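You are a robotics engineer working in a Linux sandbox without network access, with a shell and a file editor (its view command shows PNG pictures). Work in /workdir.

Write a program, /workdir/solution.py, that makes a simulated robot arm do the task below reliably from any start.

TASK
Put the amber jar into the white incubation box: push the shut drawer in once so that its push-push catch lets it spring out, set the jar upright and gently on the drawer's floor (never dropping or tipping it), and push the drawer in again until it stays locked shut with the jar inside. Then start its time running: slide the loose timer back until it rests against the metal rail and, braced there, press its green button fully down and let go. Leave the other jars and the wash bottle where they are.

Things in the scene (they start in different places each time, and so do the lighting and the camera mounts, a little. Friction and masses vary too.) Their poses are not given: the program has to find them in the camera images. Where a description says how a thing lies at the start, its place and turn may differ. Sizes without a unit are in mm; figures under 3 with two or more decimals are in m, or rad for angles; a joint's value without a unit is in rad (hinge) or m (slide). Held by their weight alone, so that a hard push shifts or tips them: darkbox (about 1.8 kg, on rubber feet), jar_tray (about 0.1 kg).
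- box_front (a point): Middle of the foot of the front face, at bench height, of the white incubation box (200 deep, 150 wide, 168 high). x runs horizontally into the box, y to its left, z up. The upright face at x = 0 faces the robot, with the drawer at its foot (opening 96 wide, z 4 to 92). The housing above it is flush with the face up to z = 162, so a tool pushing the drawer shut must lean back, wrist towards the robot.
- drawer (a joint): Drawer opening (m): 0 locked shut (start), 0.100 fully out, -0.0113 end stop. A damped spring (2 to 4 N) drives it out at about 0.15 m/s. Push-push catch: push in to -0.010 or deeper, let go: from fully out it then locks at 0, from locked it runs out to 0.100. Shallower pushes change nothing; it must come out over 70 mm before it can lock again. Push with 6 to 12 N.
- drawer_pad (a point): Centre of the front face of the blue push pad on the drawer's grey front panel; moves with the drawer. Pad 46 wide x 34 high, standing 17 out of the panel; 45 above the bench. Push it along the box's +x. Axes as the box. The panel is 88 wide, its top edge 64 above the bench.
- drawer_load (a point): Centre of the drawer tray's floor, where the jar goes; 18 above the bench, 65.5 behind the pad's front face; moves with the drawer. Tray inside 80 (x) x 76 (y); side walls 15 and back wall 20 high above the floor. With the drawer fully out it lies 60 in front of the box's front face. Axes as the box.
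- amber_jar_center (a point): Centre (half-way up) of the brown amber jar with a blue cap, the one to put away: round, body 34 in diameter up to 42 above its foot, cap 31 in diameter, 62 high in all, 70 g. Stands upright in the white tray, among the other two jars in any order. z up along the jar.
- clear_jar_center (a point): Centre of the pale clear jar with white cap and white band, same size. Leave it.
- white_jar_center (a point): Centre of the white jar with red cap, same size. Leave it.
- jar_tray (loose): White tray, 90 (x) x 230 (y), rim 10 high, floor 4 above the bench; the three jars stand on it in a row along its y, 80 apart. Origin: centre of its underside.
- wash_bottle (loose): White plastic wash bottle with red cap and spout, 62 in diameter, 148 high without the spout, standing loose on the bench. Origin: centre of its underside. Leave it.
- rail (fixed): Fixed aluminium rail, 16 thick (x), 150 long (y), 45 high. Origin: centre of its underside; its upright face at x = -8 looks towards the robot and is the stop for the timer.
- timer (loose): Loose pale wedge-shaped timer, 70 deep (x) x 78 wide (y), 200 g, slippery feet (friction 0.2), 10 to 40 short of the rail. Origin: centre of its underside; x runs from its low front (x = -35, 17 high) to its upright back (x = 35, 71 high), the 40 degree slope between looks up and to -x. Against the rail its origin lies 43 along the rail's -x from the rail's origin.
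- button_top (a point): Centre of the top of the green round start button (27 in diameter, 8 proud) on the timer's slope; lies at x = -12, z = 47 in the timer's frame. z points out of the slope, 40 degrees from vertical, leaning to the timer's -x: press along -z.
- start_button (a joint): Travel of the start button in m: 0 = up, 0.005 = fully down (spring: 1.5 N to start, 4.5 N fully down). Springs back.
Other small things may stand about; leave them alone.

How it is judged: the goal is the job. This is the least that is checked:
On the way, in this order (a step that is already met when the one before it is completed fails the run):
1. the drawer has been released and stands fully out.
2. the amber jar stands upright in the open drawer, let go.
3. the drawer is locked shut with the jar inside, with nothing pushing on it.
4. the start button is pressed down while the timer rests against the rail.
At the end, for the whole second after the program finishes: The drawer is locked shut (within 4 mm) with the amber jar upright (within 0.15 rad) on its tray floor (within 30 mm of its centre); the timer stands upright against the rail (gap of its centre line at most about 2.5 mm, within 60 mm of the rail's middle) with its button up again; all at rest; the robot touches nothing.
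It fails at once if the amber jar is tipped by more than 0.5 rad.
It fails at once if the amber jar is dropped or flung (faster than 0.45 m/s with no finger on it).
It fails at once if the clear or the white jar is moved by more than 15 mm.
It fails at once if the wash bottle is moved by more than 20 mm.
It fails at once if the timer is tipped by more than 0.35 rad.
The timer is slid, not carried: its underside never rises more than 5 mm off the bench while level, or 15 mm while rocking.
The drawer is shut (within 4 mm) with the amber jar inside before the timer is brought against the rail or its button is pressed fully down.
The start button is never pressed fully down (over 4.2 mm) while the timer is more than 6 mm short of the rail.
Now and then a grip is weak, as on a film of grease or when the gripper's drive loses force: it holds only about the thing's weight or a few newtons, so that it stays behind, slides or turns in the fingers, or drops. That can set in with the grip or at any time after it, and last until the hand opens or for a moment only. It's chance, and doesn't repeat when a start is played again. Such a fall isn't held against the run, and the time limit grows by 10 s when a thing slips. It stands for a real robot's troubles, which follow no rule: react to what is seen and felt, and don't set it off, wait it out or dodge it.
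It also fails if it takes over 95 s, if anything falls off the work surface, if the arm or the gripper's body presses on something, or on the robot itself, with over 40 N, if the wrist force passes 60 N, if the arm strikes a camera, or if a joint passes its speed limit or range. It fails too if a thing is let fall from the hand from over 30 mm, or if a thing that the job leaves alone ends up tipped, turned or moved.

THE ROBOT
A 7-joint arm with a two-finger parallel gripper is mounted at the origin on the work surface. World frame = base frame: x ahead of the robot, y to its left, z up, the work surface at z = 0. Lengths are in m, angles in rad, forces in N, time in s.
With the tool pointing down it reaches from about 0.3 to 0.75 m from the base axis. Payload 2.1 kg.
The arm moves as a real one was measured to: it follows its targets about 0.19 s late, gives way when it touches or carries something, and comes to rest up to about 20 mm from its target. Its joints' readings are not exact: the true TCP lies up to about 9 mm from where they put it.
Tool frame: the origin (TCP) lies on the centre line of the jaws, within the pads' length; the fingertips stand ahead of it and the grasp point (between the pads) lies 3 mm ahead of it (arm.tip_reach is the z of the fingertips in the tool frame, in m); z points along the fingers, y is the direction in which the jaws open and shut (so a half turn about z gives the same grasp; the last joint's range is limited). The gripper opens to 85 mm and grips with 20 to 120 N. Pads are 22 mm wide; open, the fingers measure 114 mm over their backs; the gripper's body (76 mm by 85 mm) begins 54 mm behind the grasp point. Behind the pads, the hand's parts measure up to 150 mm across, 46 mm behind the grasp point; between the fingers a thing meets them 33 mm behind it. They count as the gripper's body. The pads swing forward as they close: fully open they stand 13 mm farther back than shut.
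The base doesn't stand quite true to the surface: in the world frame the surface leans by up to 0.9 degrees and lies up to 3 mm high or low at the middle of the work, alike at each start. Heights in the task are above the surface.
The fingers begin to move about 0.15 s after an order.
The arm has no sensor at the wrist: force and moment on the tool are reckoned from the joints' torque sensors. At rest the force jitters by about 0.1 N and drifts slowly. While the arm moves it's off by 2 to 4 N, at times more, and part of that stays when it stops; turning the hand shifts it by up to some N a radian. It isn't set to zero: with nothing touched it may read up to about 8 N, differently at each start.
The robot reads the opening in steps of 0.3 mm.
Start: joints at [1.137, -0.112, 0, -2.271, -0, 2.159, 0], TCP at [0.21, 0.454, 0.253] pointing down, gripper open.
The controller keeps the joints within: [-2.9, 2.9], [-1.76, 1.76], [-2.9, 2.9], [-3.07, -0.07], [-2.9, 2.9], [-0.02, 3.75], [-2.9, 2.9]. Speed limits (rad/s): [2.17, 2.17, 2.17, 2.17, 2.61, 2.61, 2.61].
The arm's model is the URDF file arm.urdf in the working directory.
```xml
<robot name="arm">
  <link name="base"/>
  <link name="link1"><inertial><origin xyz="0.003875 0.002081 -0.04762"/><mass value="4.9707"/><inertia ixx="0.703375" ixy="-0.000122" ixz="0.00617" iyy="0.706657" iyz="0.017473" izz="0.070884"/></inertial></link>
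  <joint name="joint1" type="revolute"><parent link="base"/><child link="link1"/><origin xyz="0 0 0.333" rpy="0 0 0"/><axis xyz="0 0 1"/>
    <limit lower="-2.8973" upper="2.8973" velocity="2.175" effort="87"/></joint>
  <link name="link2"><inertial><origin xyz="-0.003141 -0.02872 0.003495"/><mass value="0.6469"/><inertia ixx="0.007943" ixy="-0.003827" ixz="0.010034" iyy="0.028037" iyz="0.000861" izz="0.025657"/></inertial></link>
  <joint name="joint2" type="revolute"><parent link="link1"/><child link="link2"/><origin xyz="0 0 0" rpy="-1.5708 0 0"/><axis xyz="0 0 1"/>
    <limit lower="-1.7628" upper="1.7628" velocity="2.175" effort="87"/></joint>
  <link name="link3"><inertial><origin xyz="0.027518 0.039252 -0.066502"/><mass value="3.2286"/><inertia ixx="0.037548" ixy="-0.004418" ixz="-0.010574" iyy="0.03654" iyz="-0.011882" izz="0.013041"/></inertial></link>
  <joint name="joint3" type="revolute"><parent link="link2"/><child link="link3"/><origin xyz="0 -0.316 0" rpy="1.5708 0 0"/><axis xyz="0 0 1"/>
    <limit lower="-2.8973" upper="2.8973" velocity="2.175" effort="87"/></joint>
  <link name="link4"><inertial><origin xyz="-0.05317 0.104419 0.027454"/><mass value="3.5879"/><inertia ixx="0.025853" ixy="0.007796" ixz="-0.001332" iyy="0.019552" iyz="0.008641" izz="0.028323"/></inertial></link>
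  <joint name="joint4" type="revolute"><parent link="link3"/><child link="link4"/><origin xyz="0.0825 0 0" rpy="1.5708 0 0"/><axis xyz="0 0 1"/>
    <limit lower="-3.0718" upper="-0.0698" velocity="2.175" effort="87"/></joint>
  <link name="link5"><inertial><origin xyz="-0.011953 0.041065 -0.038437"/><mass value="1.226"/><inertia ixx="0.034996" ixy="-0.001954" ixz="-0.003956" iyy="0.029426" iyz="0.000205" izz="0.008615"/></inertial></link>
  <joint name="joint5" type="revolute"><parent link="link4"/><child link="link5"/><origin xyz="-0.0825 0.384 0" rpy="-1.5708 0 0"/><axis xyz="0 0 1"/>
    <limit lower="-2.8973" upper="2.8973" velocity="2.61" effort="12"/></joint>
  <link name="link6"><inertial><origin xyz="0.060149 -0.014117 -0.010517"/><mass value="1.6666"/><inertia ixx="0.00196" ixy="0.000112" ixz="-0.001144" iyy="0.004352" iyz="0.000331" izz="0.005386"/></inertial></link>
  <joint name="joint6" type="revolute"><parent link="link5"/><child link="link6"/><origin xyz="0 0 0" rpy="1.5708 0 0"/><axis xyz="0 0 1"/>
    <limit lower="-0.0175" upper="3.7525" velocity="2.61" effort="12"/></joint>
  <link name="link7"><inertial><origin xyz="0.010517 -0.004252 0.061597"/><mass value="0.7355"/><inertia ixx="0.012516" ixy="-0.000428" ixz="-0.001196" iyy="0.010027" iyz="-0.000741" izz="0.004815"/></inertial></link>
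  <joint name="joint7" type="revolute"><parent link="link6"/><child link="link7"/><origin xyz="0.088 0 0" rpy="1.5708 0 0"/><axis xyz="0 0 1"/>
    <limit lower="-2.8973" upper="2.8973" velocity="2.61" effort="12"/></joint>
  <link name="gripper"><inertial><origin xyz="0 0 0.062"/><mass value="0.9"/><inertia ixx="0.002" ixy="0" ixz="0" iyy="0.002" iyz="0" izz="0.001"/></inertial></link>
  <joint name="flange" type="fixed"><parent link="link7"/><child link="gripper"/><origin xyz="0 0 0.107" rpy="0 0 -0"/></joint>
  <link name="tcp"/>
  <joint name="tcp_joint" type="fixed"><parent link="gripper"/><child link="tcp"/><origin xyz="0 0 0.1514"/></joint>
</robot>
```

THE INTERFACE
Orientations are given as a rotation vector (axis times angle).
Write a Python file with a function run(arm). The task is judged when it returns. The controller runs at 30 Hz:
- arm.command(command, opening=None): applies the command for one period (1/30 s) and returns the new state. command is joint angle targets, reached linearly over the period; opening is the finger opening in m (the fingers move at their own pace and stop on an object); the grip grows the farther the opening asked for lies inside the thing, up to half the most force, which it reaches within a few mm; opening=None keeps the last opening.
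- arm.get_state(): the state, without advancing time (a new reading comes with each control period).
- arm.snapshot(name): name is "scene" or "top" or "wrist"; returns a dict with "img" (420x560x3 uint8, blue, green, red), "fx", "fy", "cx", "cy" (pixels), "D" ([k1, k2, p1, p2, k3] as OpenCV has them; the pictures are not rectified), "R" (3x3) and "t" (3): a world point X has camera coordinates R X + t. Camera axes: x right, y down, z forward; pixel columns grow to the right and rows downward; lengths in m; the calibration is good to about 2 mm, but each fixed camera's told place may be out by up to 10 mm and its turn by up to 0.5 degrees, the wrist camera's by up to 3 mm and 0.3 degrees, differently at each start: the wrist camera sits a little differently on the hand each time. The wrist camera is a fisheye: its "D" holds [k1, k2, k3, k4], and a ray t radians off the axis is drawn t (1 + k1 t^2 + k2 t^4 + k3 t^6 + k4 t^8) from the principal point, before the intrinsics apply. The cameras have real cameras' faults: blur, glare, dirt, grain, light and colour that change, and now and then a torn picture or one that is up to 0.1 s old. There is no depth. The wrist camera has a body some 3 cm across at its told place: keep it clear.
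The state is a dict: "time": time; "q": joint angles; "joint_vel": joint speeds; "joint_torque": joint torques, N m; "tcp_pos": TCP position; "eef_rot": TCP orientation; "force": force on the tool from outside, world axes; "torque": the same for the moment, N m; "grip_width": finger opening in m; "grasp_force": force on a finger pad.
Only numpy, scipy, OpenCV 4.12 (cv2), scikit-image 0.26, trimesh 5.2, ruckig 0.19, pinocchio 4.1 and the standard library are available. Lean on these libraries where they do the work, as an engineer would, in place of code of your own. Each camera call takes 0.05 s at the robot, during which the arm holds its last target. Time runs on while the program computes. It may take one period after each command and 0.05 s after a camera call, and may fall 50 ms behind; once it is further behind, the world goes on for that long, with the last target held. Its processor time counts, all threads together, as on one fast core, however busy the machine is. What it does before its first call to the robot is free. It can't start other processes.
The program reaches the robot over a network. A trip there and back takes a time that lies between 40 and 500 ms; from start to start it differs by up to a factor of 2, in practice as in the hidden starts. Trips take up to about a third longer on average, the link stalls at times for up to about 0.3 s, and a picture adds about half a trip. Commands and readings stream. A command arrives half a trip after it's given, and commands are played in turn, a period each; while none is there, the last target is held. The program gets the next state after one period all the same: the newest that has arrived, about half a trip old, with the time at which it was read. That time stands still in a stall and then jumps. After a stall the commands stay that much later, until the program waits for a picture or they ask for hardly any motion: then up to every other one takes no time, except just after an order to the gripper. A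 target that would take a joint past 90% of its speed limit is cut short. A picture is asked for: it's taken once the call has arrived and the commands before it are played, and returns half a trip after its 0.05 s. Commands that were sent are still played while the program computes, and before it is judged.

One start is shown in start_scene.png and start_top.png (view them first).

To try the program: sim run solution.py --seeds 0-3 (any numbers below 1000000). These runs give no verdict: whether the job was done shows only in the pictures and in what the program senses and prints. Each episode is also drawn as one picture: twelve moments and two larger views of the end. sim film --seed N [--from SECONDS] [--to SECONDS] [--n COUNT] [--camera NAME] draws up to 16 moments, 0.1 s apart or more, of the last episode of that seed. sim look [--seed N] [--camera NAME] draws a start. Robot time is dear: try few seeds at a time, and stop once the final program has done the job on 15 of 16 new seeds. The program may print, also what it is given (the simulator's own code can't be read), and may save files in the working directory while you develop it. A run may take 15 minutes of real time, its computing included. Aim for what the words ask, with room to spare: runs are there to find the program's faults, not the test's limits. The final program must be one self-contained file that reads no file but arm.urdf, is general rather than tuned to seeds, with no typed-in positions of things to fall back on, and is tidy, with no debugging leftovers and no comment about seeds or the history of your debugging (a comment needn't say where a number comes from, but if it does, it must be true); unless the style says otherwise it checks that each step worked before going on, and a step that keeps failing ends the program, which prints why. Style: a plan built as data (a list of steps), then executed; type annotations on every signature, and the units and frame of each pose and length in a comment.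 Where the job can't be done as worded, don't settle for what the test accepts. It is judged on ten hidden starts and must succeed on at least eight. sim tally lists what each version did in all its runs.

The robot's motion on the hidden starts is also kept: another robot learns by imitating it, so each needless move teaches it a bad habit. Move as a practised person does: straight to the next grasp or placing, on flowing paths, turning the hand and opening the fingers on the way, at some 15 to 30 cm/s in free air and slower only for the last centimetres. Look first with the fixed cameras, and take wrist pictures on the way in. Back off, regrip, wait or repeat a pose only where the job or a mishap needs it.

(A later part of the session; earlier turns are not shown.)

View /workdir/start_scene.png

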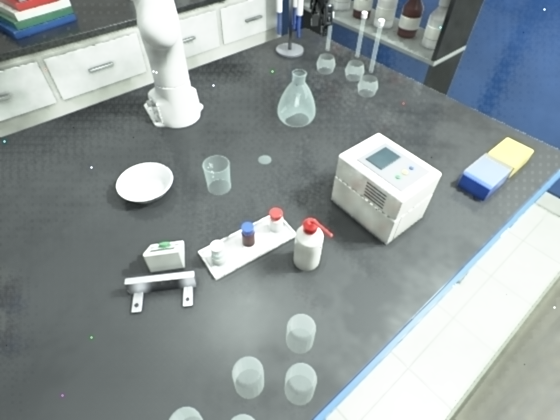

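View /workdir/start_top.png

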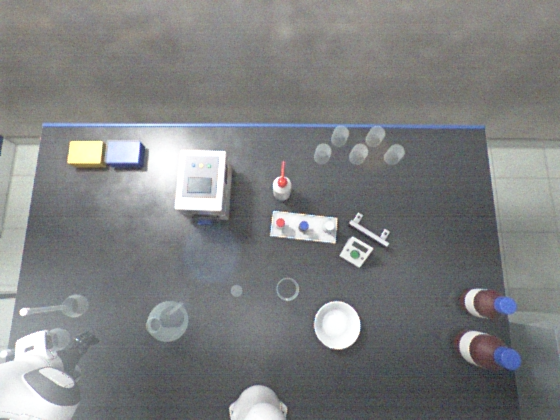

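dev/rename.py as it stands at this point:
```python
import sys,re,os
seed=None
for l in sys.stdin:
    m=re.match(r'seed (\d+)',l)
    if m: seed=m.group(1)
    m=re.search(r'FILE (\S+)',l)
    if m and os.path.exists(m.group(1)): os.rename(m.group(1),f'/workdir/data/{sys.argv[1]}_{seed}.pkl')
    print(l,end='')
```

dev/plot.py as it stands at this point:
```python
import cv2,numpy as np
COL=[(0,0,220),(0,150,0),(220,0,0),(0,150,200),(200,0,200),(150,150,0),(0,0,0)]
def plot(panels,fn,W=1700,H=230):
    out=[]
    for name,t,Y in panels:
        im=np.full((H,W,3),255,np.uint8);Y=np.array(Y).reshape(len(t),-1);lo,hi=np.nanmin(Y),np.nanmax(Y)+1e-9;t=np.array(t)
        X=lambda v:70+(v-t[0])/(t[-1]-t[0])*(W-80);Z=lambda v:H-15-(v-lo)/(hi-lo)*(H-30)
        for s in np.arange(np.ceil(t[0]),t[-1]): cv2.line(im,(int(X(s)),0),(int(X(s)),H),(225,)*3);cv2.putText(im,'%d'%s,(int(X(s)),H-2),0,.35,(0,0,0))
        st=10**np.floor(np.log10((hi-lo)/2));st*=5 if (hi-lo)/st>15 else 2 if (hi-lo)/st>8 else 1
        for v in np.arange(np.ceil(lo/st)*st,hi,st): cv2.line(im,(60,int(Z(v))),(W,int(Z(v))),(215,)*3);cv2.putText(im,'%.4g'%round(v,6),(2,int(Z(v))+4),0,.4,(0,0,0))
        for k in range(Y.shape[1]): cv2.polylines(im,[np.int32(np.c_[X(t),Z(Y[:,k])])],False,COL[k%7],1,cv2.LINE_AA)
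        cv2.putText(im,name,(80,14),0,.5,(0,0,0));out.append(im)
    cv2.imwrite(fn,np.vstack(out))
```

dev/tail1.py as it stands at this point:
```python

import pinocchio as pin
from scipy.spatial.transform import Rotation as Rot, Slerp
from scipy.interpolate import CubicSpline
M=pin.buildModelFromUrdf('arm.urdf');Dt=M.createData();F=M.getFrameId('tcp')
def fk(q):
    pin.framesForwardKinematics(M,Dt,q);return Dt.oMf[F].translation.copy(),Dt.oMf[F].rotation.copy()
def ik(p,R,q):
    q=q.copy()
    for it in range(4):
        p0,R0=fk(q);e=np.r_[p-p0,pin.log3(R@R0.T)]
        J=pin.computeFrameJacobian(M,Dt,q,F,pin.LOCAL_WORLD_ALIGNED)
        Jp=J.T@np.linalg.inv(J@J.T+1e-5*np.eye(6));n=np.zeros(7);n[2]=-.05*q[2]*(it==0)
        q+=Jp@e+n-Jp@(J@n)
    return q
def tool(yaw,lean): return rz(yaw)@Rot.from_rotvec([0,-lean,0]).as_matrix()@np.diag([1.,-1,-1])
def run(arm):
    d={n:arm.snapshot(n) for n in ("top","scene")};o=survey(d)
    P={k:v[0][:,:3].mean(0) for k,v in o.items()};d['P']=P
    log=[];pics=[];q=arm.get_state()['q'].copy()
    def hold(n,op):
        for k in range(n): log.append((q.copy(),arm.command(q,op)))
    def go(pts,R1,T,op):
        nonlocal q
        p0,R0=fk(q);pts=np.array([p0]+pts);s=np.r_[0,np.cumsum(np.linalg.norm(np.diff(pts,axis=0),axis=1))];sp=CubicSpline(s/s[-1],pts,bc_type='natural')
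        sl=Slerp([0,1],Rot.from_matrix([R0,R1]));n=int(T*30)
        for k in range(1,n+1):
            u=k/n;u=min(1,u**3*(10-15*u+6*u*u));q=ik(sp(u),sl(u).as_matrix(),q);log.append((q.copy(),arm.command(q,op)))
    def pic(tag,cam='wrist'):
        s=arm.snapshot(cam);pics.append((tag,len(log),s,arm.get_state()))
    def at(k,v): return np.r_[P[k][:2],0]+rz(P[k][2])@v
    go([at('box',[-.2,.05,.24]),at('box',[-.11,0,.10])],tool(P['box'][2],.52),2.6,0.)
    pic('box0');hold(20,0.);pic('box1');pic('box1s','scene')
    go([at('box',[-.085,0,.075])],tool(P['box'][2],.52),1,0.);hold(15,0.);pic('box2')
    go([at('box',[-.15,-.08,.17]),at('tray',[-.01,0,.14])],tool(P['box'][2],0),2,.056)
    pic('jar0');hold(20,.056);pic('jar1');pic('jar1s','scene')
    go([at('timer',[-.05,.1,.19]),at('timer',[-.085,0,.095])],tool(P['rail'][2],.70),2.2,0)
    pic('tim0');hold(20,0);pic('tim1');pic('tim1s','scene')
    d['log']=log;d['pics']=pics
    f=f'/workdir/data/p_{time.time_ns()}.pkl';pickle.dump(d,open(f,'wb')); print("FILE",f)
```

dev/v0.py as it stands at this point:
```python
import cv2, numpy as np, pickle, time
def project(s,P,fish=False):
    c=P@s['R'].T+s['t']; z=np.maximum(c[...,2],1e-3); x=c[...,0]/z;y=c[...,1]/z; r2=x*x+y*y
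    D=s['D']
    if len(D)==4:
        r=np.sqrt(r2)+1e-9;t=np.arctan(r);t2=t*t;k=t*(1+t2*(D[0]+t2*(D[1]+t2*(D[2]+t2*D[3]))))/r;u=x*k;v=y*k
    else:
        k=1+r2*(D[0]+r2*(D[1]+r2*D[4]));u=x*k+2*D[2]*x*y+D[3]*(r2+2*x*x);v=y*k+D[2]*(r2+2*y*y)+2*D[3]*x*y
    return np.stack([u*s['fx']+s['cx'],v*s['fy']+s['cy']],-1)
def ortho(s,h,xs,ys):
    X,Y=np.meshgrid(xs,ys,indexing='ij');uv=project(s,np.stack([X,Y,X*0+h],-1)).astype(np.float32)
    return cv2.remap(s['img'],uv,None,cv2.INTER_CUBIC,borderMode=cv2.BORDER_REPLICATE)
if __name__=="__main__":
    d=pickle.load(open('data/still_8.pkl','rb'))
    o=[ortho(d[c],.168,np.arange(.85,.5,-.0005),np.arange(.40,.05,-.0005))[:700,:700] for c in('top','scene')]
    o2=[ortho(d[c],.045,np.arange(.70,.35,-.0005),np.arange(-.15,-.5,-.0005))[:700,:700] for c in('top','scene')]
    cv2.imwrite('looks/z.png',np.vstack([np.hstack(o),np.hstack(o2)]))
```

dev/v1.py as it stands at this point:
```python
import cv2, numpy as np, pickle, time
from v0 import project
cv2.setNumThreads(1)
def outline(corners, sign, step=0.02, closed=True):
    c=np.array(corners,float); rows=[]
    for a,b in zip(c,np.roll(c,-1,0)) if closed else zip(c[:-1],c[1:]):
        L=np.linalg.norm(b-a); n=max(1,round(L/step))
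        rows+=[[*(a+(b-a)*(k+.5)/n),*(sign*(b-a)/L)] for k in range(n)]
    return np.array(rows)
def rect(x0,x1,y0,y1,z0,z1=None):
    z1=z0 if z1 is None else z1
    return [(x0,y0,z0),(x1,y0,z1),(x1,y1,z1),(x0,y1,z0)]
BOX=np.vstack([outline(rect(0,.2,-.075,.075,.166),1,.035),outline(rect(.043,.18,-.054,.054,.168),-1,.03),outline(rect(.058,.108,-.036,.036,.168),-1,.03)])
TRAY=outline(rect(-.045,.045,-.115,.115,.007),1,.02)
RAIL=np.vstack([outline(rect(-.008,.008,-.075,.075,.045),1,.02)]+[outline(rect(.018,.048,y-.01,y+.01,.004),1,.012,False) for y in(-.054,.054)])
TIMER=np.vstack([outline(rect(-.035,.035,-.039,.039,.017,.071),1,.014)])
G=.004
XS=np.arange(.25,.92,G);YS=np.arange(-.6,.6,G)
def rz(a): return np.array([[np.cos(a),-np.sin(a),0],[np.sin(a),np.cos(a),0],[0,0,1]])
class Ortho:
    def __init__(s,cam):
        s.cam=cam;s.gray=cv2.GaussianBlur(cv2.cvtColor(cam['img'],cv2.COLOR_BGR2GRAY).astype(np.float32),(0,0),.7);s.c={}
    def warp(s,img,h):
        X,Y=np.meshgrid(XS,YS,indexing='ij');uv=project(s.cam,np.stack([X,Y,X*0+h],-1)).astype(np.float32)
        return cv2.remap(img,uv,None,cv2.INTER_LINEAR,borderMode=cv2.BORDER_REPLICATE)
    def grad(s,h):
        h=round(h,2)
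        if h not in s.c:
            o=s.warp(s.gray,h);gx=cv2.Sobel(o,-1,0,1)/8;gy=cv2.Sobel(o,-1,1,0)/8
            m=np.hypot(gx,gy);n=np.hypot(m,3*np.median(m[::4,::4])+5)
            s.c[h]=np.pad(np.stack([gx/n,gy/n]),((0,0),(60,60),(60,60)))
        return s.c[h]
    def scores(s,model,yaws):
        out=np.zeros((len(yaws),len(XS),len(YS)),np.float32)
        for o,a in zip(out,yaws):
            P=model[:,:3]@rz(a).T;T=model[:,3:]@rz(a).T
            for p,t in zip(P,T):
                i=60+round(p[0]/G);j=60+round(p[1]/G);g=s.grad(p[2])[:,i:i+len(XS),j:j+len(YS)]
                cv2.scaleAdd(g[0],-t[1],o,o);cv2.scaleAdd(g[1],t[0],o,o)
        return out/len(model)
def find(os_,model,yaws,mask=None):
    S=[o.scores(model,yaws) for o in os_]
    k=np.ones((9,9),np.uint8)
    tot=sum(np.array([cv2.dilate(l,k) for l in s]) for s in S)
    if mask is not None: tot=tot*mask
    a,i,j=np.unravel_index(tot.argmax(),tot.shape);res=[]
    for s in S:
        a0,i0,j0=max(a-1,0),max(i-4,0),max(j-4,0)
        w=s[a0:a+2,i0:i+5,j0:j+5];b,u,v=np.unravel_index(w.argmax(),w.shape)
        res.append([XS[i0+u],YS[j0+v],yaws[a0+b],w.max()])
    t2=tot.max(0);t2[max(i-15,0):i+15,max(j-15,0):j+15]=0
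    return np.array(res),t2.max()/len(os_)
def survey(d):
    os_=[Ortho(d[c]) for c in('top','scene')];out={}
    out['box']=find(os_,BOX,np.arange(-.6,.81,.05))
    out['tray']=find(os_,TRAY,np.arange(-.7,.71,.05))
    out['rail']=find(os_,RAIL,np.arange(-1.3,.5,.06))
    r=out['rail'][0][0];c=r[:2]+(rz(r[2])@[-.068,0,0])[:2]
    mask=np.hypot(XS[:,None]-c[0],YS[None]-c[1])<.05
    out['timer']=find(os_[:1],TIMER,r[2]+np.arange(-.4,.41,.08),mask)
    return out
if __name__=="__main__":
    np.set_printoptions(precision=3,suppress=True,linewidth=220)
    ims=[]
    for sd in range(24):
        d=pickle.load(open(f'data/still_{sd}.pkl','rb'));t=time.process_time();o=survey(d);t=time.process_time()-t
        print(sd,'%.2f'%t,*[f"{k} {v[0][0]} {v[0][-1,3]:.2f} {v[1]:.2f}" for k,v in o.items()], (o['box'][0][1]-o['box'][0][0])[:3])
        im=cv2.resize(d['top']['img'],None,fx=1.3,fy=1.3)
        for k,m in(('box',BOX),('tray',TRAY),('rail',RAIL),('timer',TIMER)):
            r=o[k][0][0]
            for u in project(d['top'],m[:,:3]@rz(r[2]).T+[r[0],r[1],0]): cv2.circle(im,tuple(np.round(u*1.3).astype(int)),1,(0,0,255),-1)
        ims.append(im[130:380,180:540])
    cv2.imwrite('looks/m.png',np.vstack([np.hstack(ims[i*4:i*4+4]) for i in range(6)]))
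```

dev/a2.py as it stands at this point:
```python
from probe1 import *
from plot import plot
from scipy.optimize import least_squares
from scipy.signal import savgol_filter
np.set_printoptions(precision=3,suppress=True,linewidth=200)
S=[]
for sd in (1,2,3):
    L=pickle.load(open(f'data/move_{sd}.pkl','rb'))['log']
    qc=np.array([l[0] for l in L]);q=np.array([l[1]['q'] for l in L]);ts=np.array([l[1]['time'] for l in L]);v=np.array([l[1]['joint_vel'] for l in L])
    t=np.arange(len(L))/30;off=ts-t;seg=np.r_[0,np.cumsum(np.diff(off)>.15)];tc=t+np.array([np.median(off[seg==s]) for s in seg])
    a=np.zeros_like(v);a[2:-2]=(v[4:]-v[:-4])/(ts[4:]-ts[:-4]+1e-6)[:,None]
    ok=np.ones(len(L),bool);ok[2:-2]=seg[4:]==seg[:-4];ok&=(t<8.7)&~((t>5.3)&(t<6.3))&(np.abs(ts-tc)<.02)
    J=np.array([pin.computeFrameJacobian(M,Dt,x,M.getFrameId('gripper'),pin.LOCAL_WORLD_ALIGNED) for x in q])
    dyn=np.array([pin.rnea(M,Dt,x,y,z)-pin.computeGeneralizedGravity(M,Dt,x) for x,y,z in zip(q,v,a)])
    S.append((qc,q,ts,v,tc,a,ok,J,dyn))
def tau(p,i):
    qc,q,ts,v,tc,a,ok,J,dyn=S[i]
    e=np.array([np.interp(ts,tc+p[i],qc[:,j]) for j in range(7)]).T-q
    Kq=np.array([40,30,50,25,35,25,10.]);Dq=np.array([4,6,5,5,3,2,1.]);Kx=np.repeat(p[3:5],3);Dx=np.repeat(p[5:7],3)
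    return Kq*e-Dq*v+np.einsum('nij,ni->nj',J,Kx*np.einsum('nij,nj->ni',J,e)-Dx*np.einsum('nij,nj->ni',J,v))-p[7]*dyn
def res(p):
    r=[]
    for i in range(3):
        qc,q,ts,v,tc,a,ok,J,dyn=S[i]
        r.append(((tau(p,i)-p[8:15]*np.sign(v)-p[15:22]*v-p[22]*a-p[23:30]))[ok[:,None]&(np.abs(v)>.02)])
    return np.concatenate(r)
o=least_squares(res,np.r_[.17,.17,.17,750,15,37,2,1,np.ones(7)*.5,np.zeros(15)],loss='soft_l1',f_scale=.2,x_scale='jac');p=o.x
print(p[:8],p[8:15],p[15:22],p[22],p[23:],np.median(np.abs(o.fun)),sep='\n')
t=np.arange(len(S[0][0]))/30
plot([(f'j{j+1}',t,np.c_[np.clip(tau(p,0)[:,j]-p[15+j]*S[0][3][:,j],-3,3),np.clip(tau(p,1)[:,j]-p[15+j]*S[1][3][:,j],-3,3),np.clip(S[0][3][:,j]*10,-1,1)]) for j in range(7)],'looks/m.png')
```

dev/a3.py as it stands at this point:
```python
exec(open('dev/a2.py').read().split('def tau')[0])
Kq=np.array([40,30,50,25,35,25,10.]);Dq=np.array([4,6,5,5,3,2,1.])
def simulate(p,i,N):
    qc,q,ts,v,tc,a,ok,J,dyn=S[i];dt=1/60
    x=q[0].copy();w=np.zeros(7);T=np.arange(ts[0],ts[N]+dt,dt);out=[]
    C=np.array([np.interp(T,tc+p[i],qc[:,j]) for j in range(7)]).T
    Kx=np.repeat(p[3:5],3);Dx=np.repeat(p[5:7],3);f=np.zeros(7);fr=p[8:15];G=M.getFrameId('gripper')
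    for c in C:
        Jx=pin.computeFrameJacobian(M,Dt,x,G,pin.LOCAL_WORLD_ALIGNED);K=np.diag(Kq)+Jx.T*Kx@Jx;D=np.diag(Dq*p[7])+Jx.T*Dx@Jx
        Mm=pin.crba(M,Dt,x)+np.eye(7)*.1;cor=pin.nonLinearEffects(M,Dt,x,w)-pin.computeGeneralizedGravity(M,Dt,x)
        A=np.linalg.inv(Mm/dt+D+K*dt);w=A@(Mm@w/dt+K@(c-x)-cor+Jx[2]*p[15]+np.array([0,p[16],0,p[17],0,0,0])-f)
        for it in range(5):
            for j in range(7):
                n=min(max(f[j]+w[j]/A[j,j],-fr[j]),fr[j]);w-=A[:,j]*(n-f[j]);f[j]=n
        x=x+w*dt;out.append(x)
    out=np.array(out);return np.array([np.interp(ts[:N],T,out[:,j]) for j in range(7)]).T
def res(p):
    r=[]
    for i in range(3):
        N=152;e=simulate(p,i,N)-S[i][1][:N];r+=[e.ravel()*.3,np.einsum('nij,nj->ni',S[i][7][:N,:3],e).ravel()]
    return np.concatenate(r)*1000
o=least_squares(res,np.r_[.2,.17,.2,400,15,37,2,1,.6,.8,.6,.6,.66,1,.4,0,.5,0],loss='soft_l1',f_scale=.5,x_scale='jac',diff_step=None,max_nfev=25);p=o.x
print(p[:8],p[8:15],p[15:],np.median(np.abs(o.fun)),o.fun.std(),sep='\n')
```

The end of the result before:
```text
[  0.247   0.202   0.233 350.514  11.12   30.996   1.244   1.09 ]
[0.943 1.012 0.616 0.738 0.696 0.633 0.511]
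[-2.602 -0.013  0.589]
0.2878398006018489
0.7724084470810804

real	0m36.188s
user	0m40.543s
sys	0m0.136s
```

```bash
cd /workdir; cat > dev/tail2.py <<'E'

import pinocchio as pin
from scipy.interpolate import BPoly
from scipy.signal import convolve
M=pin.buildModelFromUrdf('arm.urdf');Dt=M.createData();F=M.getFrameId('tcp');FL=M.getFrameId('gripper')
def fk(q):
    pin.framesForwardKinematics(M,Dt,q);return Dt.oMf[F].translation.copy(),Dt.oMf[F].rotation.copy()
def jac(q,f): return pin.computeFrameJacobian(M,Dt,q,f,pin.LOCAL_WORLD_ALIGNED)
def ik(pose,q):
    q=q.copy();lean=pose[3];q[0]=np.arctan2(pose[1],pose[0]);q[2]=q[4]=0;d=pose[4]-q[0];q[6]=-np.arctan2(np.sin(d),np.cos(d)*np.cos(lean))
    for it in range(4):
        q[5]=q[1]-q[3]+lean;J=jac(q,F)[:3]
        q[[1,3]]+=np.linalg.lstsq(np.c_[J[:,1]+J[:,5],J[:,3]-J[:,5]],pose[:3]-fk(q)[0],rcond=None)[0]
    q[5]=q[1]-q[3]+lean
    return q
KQ=np.diag([40,30,50,25,35,25,10.]);KX=np.repeat([380.,13],3);FR=np.array([.95,1.05,.62,.76,.7,.67,.53])
class Hand:
    def __init__(s,arm):
        s.arm=arm;s.q=arm.get_state()['q'].copy();s.ref=np.r_[fk(s.q)[0],s.q[5]-s.q[1]+s.q[3],s.q[0]-s.q[6],0,0,0];s.s=np.zeros(7);s.log=[];s.op=.085
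    def tick(s,ref):
        q=ik(ref,s.q);s.s=np.clip(s.s+np.clip((q-s.q)/.001,-.6,.6),-1,1);s.q=q;s.ref=ref
        J=jac(q,FL);tau=FR*s.s+2.6*J[2]+jac(q,F)[:3].T@ref[5:];tau[3]-=.59
        c=q+np.linalg.solve(KQ+J.T*KX@J,tau);s.log.append((c,s.arm.command(c,s.op),ref,q))
    def hold(s,n):
        for k in range(n): s.tick(s.ref)
    def move(s,*legs):
        rows=[s.ref[None]]
        for poses,v,f in legs:
            a=rows[-1][-1];c=BPoly(np.array([a[:5],*poses])[:,None],[0,1])(np.linspace(0,1,40))
            c=np.c_[c,np.linspace(a[5:],f,40)];d=np.diff(c,axis=0)
            T=np.r_[0,np.cumsum(np.max([np.linalg.norm(d[:,:3],axis=1)/v,np.abs(d[:,3:5]).max(1)/1.2,np.linalg.norm(d[:,5:],axis=1)/25],axis=0))]
            t=np.linspace(0,T[-1],int(np.ceil(T[-1]*30))+1)[1:];rows.append(np.array([np.interp(t,T,x) for x in c.T]).T)
        w=np.hanning(16)[1:-1];r=np.pad(np.vstack(rows),((12,13),(0,0)),'edge')
        for ref in convolve(r,w[:,None]/w.sum(),'valid','direct'): s.tick(ref)
def run(arm):
    d={n:arm.snapshot(n) for n in ("top","scene")};o=survey(d)
    P={k:v[0][:,:3].mean(0) for k,v in o.items()};d['P']=P
    h=Hand(arm);pics=[];Z=np.zeros(3)
    def pic(tag,cam='wrist'):
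        s=arm.snapshot(cam);pics.append((tag,len(h.log),s,arm.get_state()))
    def at(k,v,lean,yaw=None): return np.r_[np.r_[P[k][:2],0]+rz(P[k][2])@v,lean,P[k][2] if yaw is None else yaw]
    B=lambda x,z,y=0,l=.48:at('box',[x,y,z],l)
    h.move(([B(-.2,.26,.1),B(-.115,.16)],.28,Z));pic('box0');h.hold(8);pic('box1');h.op=0
    ax=rz(P['box'][2])[:,0]
    h.move(([B(-.10,.06),B(-.065,.06)],.15,Z),([B(-.045,.06)],.04,Z),([B(-.034,.06)],.04,ax*4),([B(-.034,.06)],.04,ax*9))
    h.hold(25);pic('push')
    h.move(([B(-.034,.06)],.04,Z),([B(-.13,.06),B(-.15,.17,0,.2)],.2,Z));h.op=.056;h.hold(18);pic('open');pic('opent','top')
    h.move(([at('tray',[-.01,0,.14],0,P['box'][2])],.28,Z));pic('jart','top');pic('jar1');pic('jars','scene');h.hold(5);h.op=.044
    h.move(([at('timer',[-.09,.1,.2],.3),at('timer',[-.085,0,.125],.6,P['rail'][2])],.28,Z))
    pic('tim0');h.hold(8);pic('tim1')
    h.move(([at('timer',[-.055,0,.06],.6,P['rail'][2])],.15,Z));h.hold(15);pic('tim2')
    d['log']=h.log;d['pics']=pics
    f=f'/workdir/data/p_{time.time_ns()}.pkl';pickle.dump(d,open(f,'wb')); print("FILE",f)
E
(sed '/^if __name__/,$d' dev/v0.py; sed '/^if __name__/,$d;/^from v0/d' dev/v1.py; cat dev/tail2.py) > dev/probe2.py
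cat > dev/t.py <<'E'
from probe2 import *
np.set_printoptions(precision=2,suppress=True)
q=np.array([0,.2,0,-2.5,0,2.7,0.])
for p in ([.42,0,.06,.48,0],[.42,0,.12,.48,0],[.46,0,.16,.48,0],[.45,0,.125,.6,0],[.49,0,.04,.6,0],[.49,0,.04,.7,0],[.72,0,.05,0,0]): print(p,ik(np.array(p),ik(np.array(p),q)))
E
python3 dev/t.py
sim run dev/probe2.py --seeds 4-6 | python3 dev/rename.py move
cat > dev/a4.py <<'E'
from probe2 import *
from plot import plot
rows=[];pan=[]
for s in (4,5,6):
    d=pickle.load(open(f'data/move_{s}.pkl','rb'));p={t:x for t,_,x,_ in d['pics']};L=d['log']
    rows.append(np.hstack([p[k]['img'] for k in ('box1','open','tim1','tim2')]))
    t=np.arange(len(L))/30;r=np.array([l[2][:3] for l in L]);x=np.array([l[1]['tcp_pos'] for l in L])
    e=[]
    for k in range(len(L)):
        c=np.array([np.interp(np.arange(k-16,k-4,.1),np.arange(len(L)),r[:,j]) for j in range(3)]).T;dd=x[k]-c;e.append(dd[np.linalg.norm(dd,axis=1).argmin()])
    pan+=[('err',t,np.clip(e,-.01,.01)),('F',t,[l[1]['force'] for l in L])]
cv2.imwrite('looks/z.png',np.vstack(rows));plot(pan+[('ref',t,r-r.mean(0))],'looks/m.png')
E
python3 dev/a4.py
```

View /workdir/looks/m.png

View /workdir/looks/z.png

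```text
[0.42, 0, 0.06, 0.48, 0] [ 0.    0.17  0.   -2.96  0.    3.6  -0.  ]
[0.42, 0, 0.12, 0.48, 0] [ 0.   -0.13  0.   -3.    0.    3.35 -0.  ]
[0.46, 0, 0.16, 0.48, 0] [ 0.   -0.19  0.   -2.88  0.    3.17 -0.  ]
[0.45, 0, 0.125, 0.6, 0] [ 0.   -0.01  0.   -2.97  0.    3.55 -0.  ]
[0.49, 0, 0.04, 0.6, 0] [ 0.    0.41  0.   -2.76  0.    3.77 -0.  ]
[0.49, 0, 0.04, 0.7, 0] [ 0.    0.49  0.   -2.77  0.    3.97 -0.  ]
[0.72, 0, 0.05, 0, 0] [ 0.    0.81  0.   -1.46  0.    2.27 -0.  ]
seed 4: ran (17.12 s, 0.23 s of it while the program computed)
  peaks (forces smoothed over 0.04 s; joint_speed as a share of its limit): {'wrist_N': 4.93, 'joint_speed': 0.59}
  printed:
    FILE /workdir/data/p_1799217022608468762.pkl
seed 5: ran (17.18 s, 0.15 s of it while the program computed)
  peaks (forces smoothed over 0.04 s; joint_speed as a share of its limit): {'wrist_N': 5.96, 'joint_speed': 0.63}
  printed:
    FILE /workdir/data/p_1799217022652134683.pkl
seed 6: ran (18.3 s, 0.21 s of it while the program computed)
  peaks (forces smoothed over 0.04 s; joint_speed as a share of its limit): {'wrist_N': 5.54, 'joint_speed': 0.55}
  printed:
    FILE /workdir/data/p_1799217023389468679.pkl
seed 4 drawn, picture: /workdir/pics/film_32_4.png
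seed 5 drawn, picture: /workdir/pics/film_32_5.png
seed 6 drawn, picture: /workdir/pics/film_32_6.png
3 run
```

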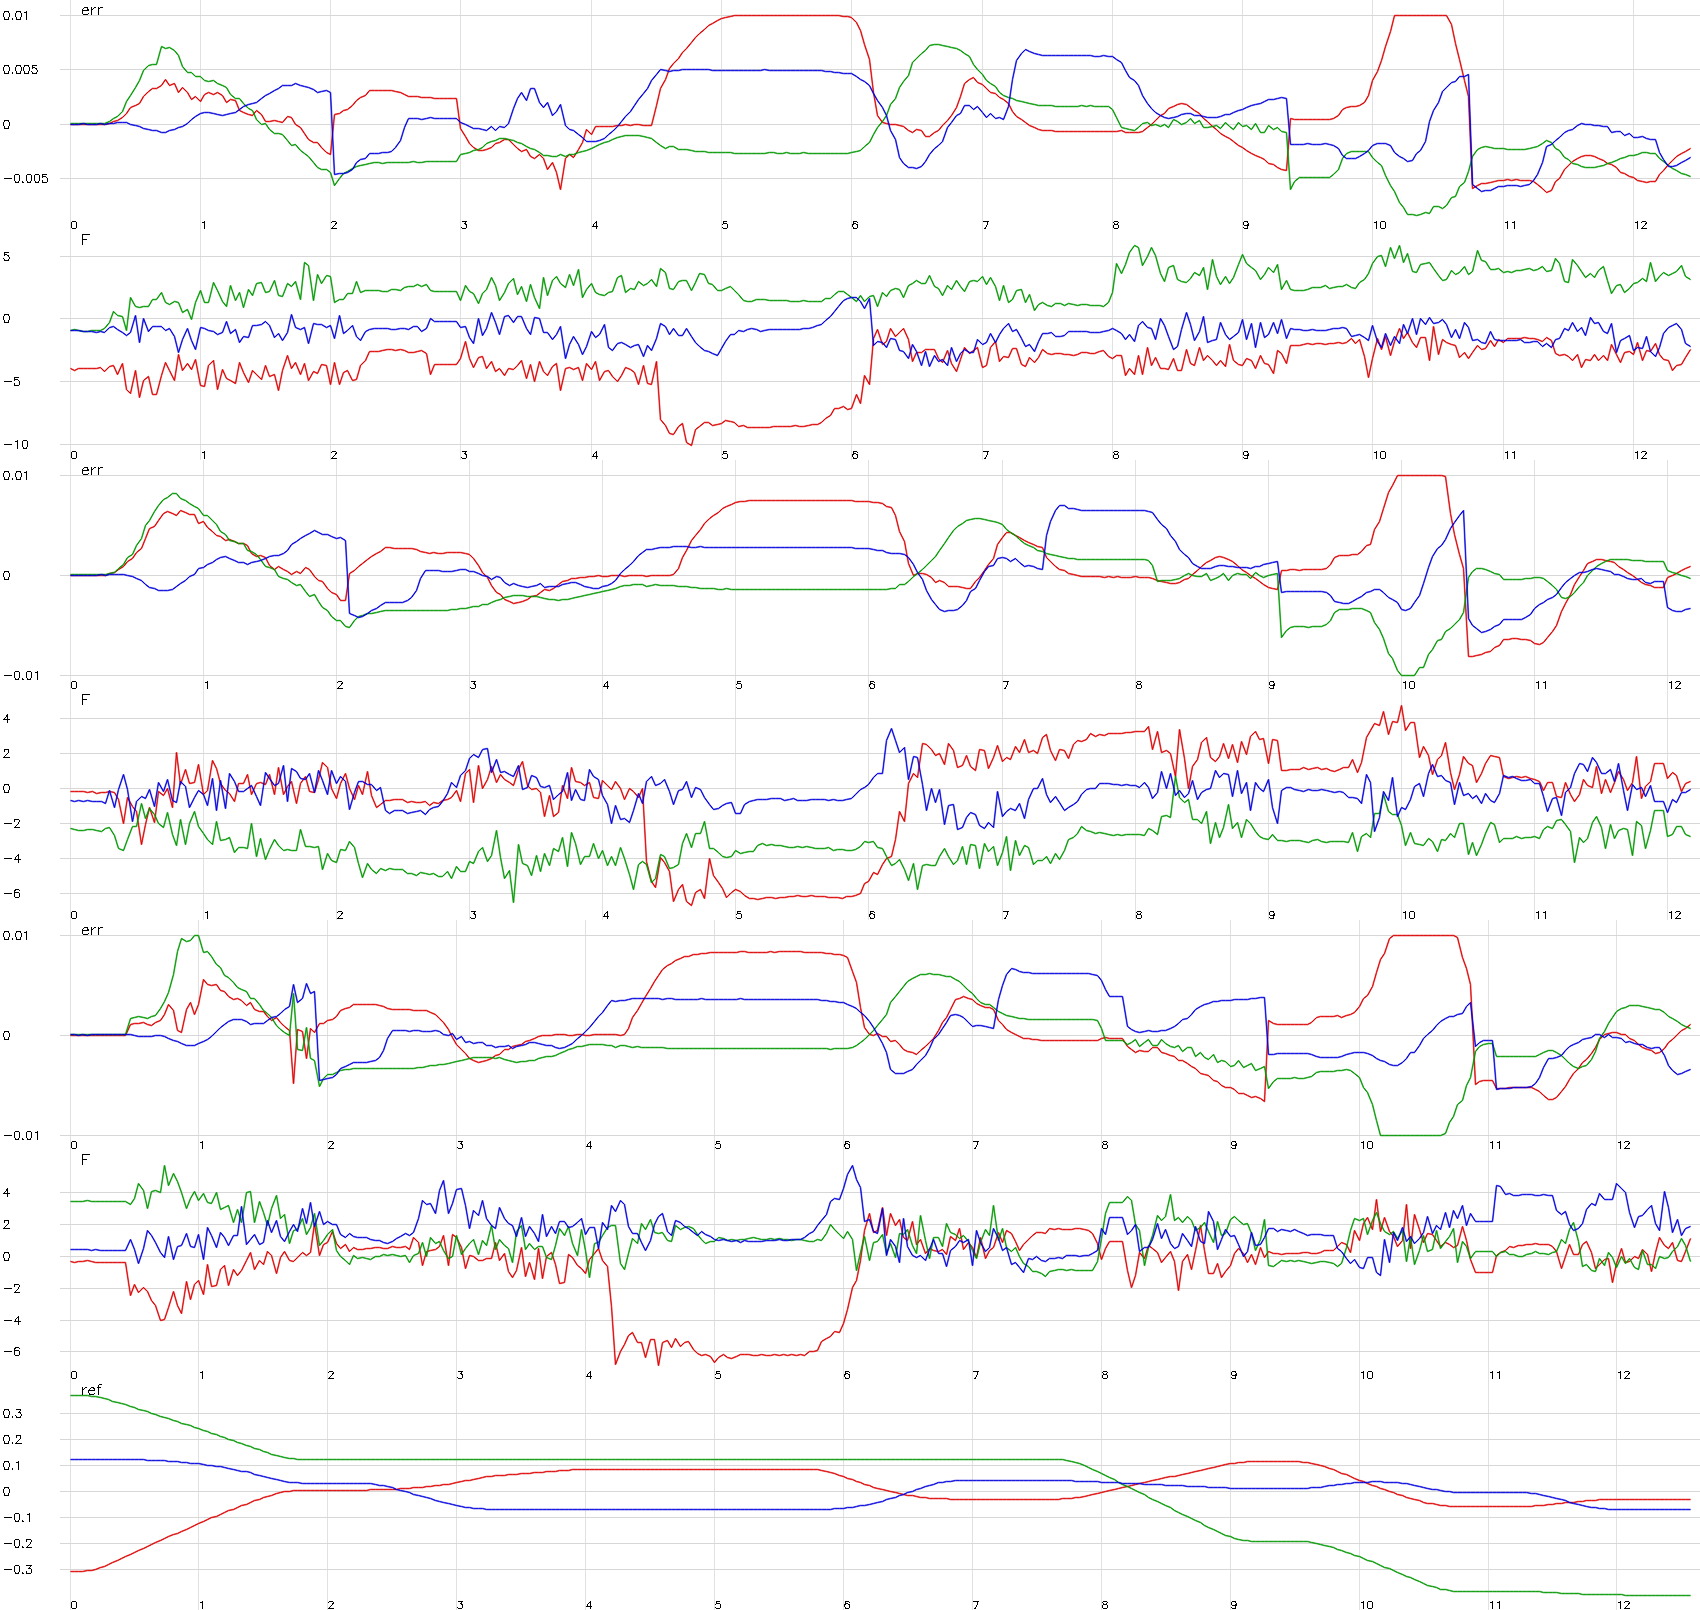

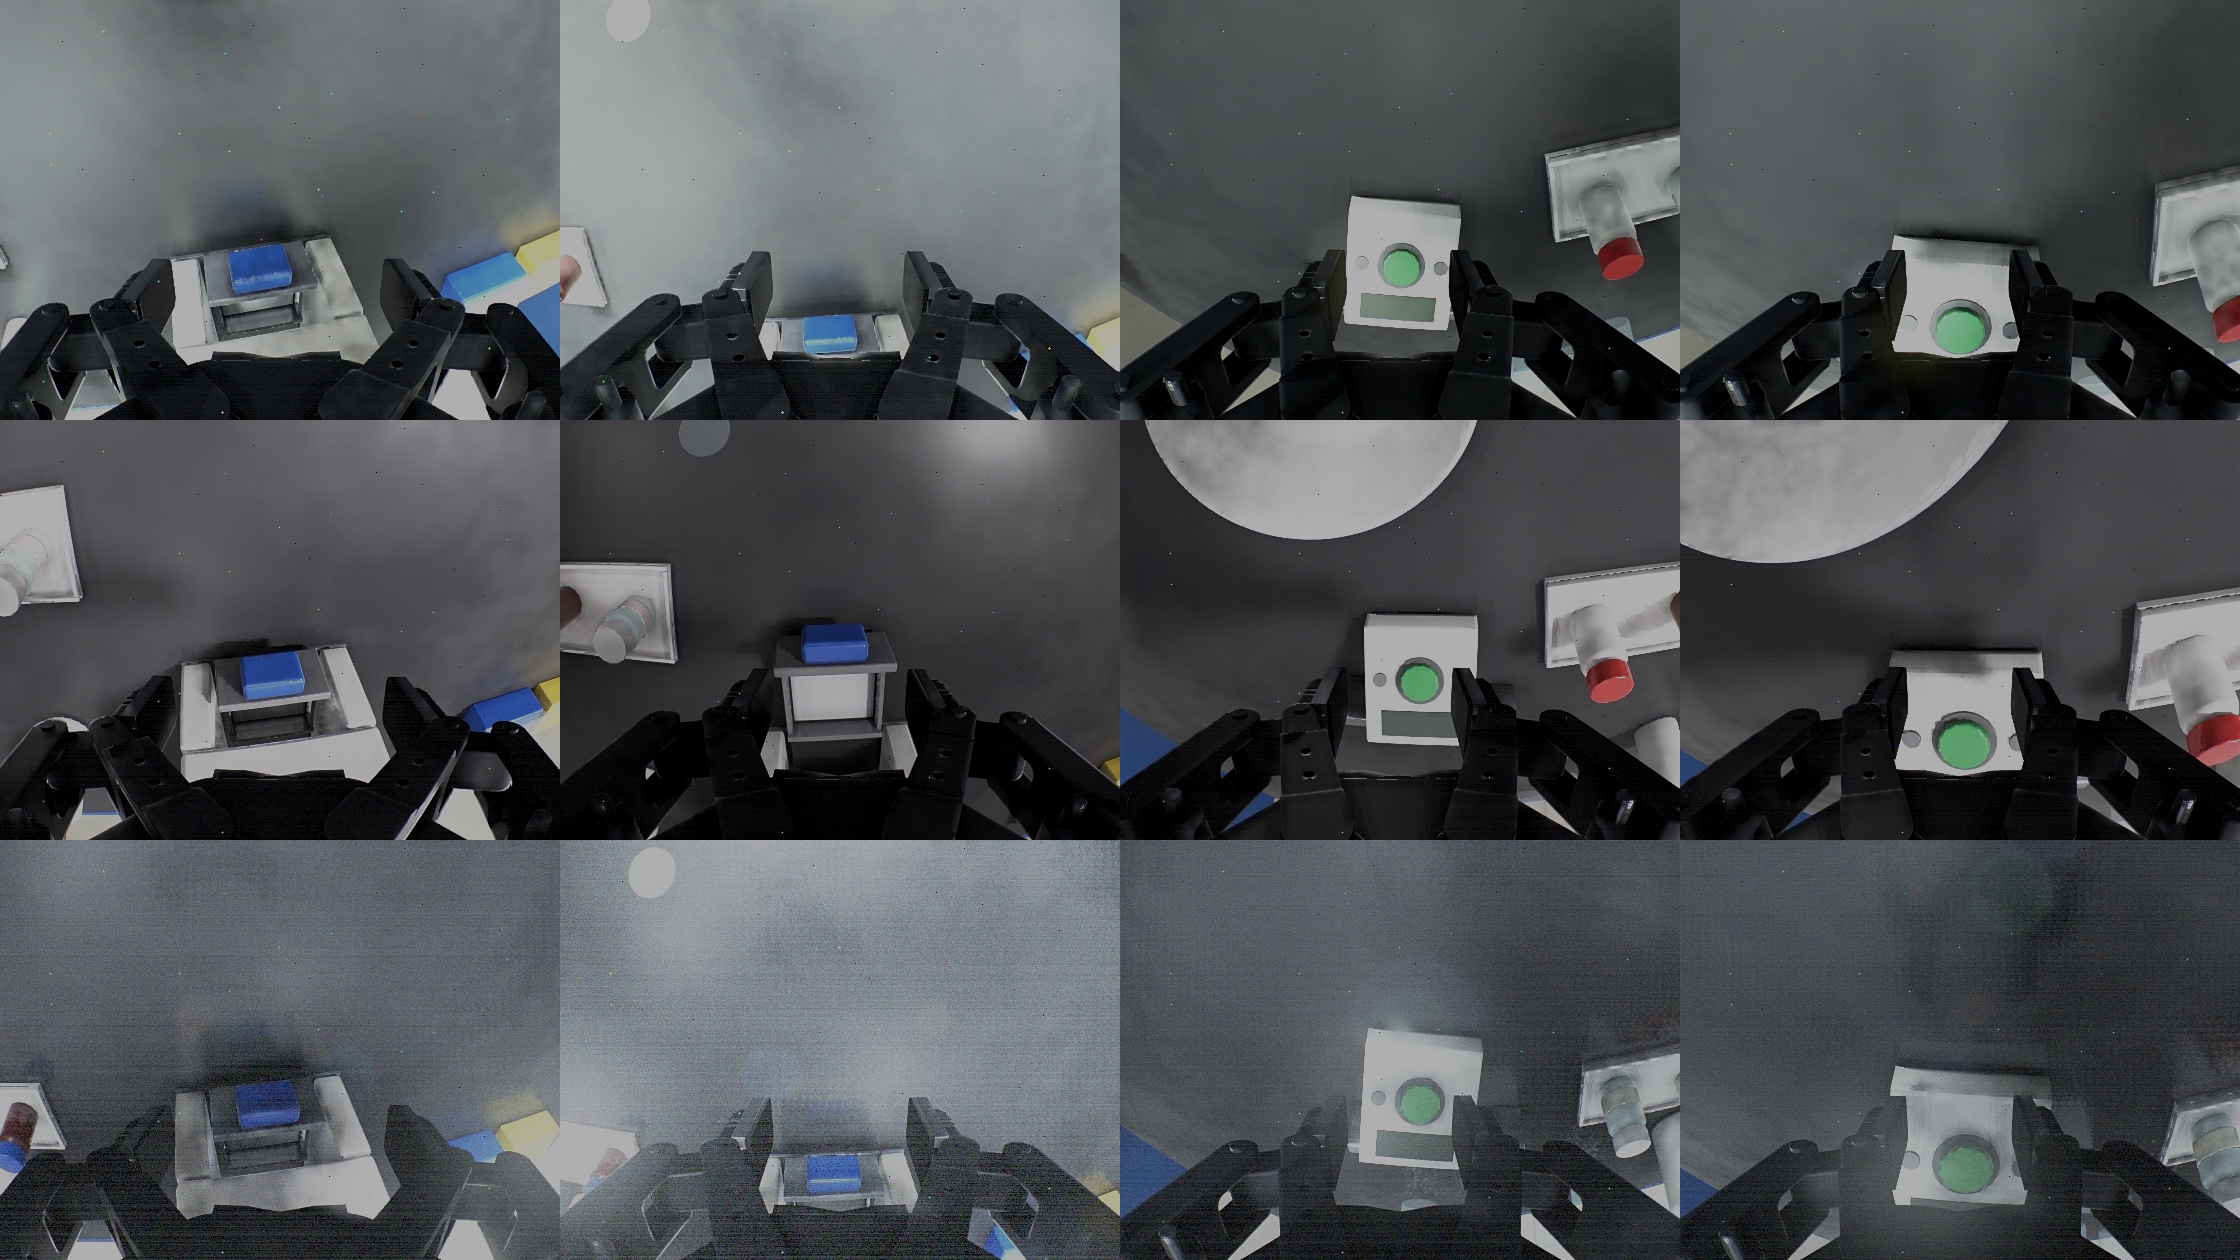

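```bash
cd /workdir; cat > dev/ident.py <<'E'
from probe2 import *
from plot import plot
from scipy.optimize import least_squares
from multiprocessing import Pool
np.set_printoptions(precision=3,suppress=True,linewidth=200)
S=[]
for di,(sd,rs) in enumerate(((2,[(0,150)]),(3,[(0,150)]),(4,[(0,125),(232,None)]),(5,[(0,120),(238,None)]))):
    L=pickle.load(open(f'data/move_{sd}.pkl','rb'))['log']
    qc=np.array([l[0] for l in L]);q=np.array([l[1]['q'] for l in L]);ts=np.array([l[1]['time'] for l in L])
    t=np.arange(len(L))/30;off=ts-t;seg=np.r_[0,np.cumsum(np.diff(off)>.15)];tc=t+np.array([np.median(off[seg==s]) for s in seg])
    J=np.array([jac(x,F)[:3] for x in q]);print(sd,np.abs(ts-tc).max())
    for a,b in rs: S.append((di,qc,tc,q[a:b],ts[a:b],J[a:b]))
def simulate(p,s):
    i,qc,tc,q,ts,J=s;dt=1/90
    x=q[0].copy();w=np.zeros(7);T=np.arange(ts[0],ts[-1]+dt,dt);out=[]
    C=np.array([np.interp(T,tc+p[i],qc[:,j]) for j in range(7)]).T
    Kx=np.repeat(p[4:6],3);Dx=np.repeat(p[6:8],3);f=np.zeros(7);fr=p[9:16];Dq=np.diag([4,6,5,5,3,2,1.])*p[8];cf=C[0]
    for c in C:
        cf=cf+(c-cf)*dt/(dt+abs(p[20]))
        Jx=jac(x,FL);K=KQ+Jx.T*Kx@Jx;D=Dq+Jx.T*Dx@Jx
        Mm=pin.crba(M,Dt,x)+np.eye(7)*p[21];cor=pin.nonLinearEffects(M,Dt,x,w)-pin.computeGeneralizedGravity(M,Dt,x)
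        A=np.linalg.inv(Mm/dt+D);w=A@(Mm@w/dt+K@(cf-x)-cor+Jx[2]*p[16]+np.array([0,p[17],0,p[18],0,p[19],0])-f)
        for it in range(4):
            for j in range(7):
                n=min(max(f[j]+w[j]/A[j,j],-fr[j]),fr[j]);w-=A[:,j]*(n-f[j]);f[j]=n
        x=x+w*dt;out.append(x)
    out=np.array(out);return np.array([np.interp(ts,T,out[:,j]) for j in range(7)]).T-q
def res(p):
    r=[]
    for s in S:
        e=simulate(p,s);r+=[e.ravel()*.3,np.einsum('nij,nj->ni',s[5],e).ravel()]
    return np.concatenate(r)*1000
if __name__=="__main__":
  with Pool(4) as pool:
    o=least_squares(res,np.r_[.18,.2,.2,.24,400,15,37,2,1,.9,1,.6,.74,.7,.63,.5,-2.6,.01,.5,.01,.03,.1],loss='soft_l1',f_scale=.5,x_scale='jac',diff_step=1e-3,max_nfev=25,workers=pool.map);p=o.x
  print(p[:9],p[9:16],p[16:],np.median(np.abs(o.fun)),o.fun.std(),sep='\n')
  plot([('e',s[4],np.einsum('nij,nj->ni',s[5],simulate(p,s))) for s in S],'looks/m.png')
E
time OMP_NUM_THREADS=1 OPENBLAS_NUM_THREADS=1 python3 dev/ident.py
python3 -c "
import pickle,cv2,numpy as np
rows=[]
for s in (4,5):
    d=pickle.load(open(f'data/move_{s}.pkl','rb'));p={t:x for t,_,x,_ in d['pics']}
    rows.append(np.hstack([cv2.resize(p[k]['img'][170:380,165:395],None,fx=3,fy=3,interpolation=cv2.INTER_CUBIC) for k in ('box1','jar1','tim1')]))
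cv2.imwrite('looks/z.png',np.vstack(rows))"
```

View /workdir/looks/z.png

```text
2 0.02499999999999991
3 0.07506666666666639
4 0.18330000000000046
5 0.09173333333333389
[  0.17    0.2     0.19    0.194 341.164  13.184  29.319   1.799   1.094]
[0.92  1.001 0.63  0.802 0.756 0.814 0.375]
[-2.691 -0.063  0.652  0.19   0.043  0.059]
0.3359684456246711
1.9747019464248246

real	0m37.748s
user	1m47.889s
sys	0m0.244s
```

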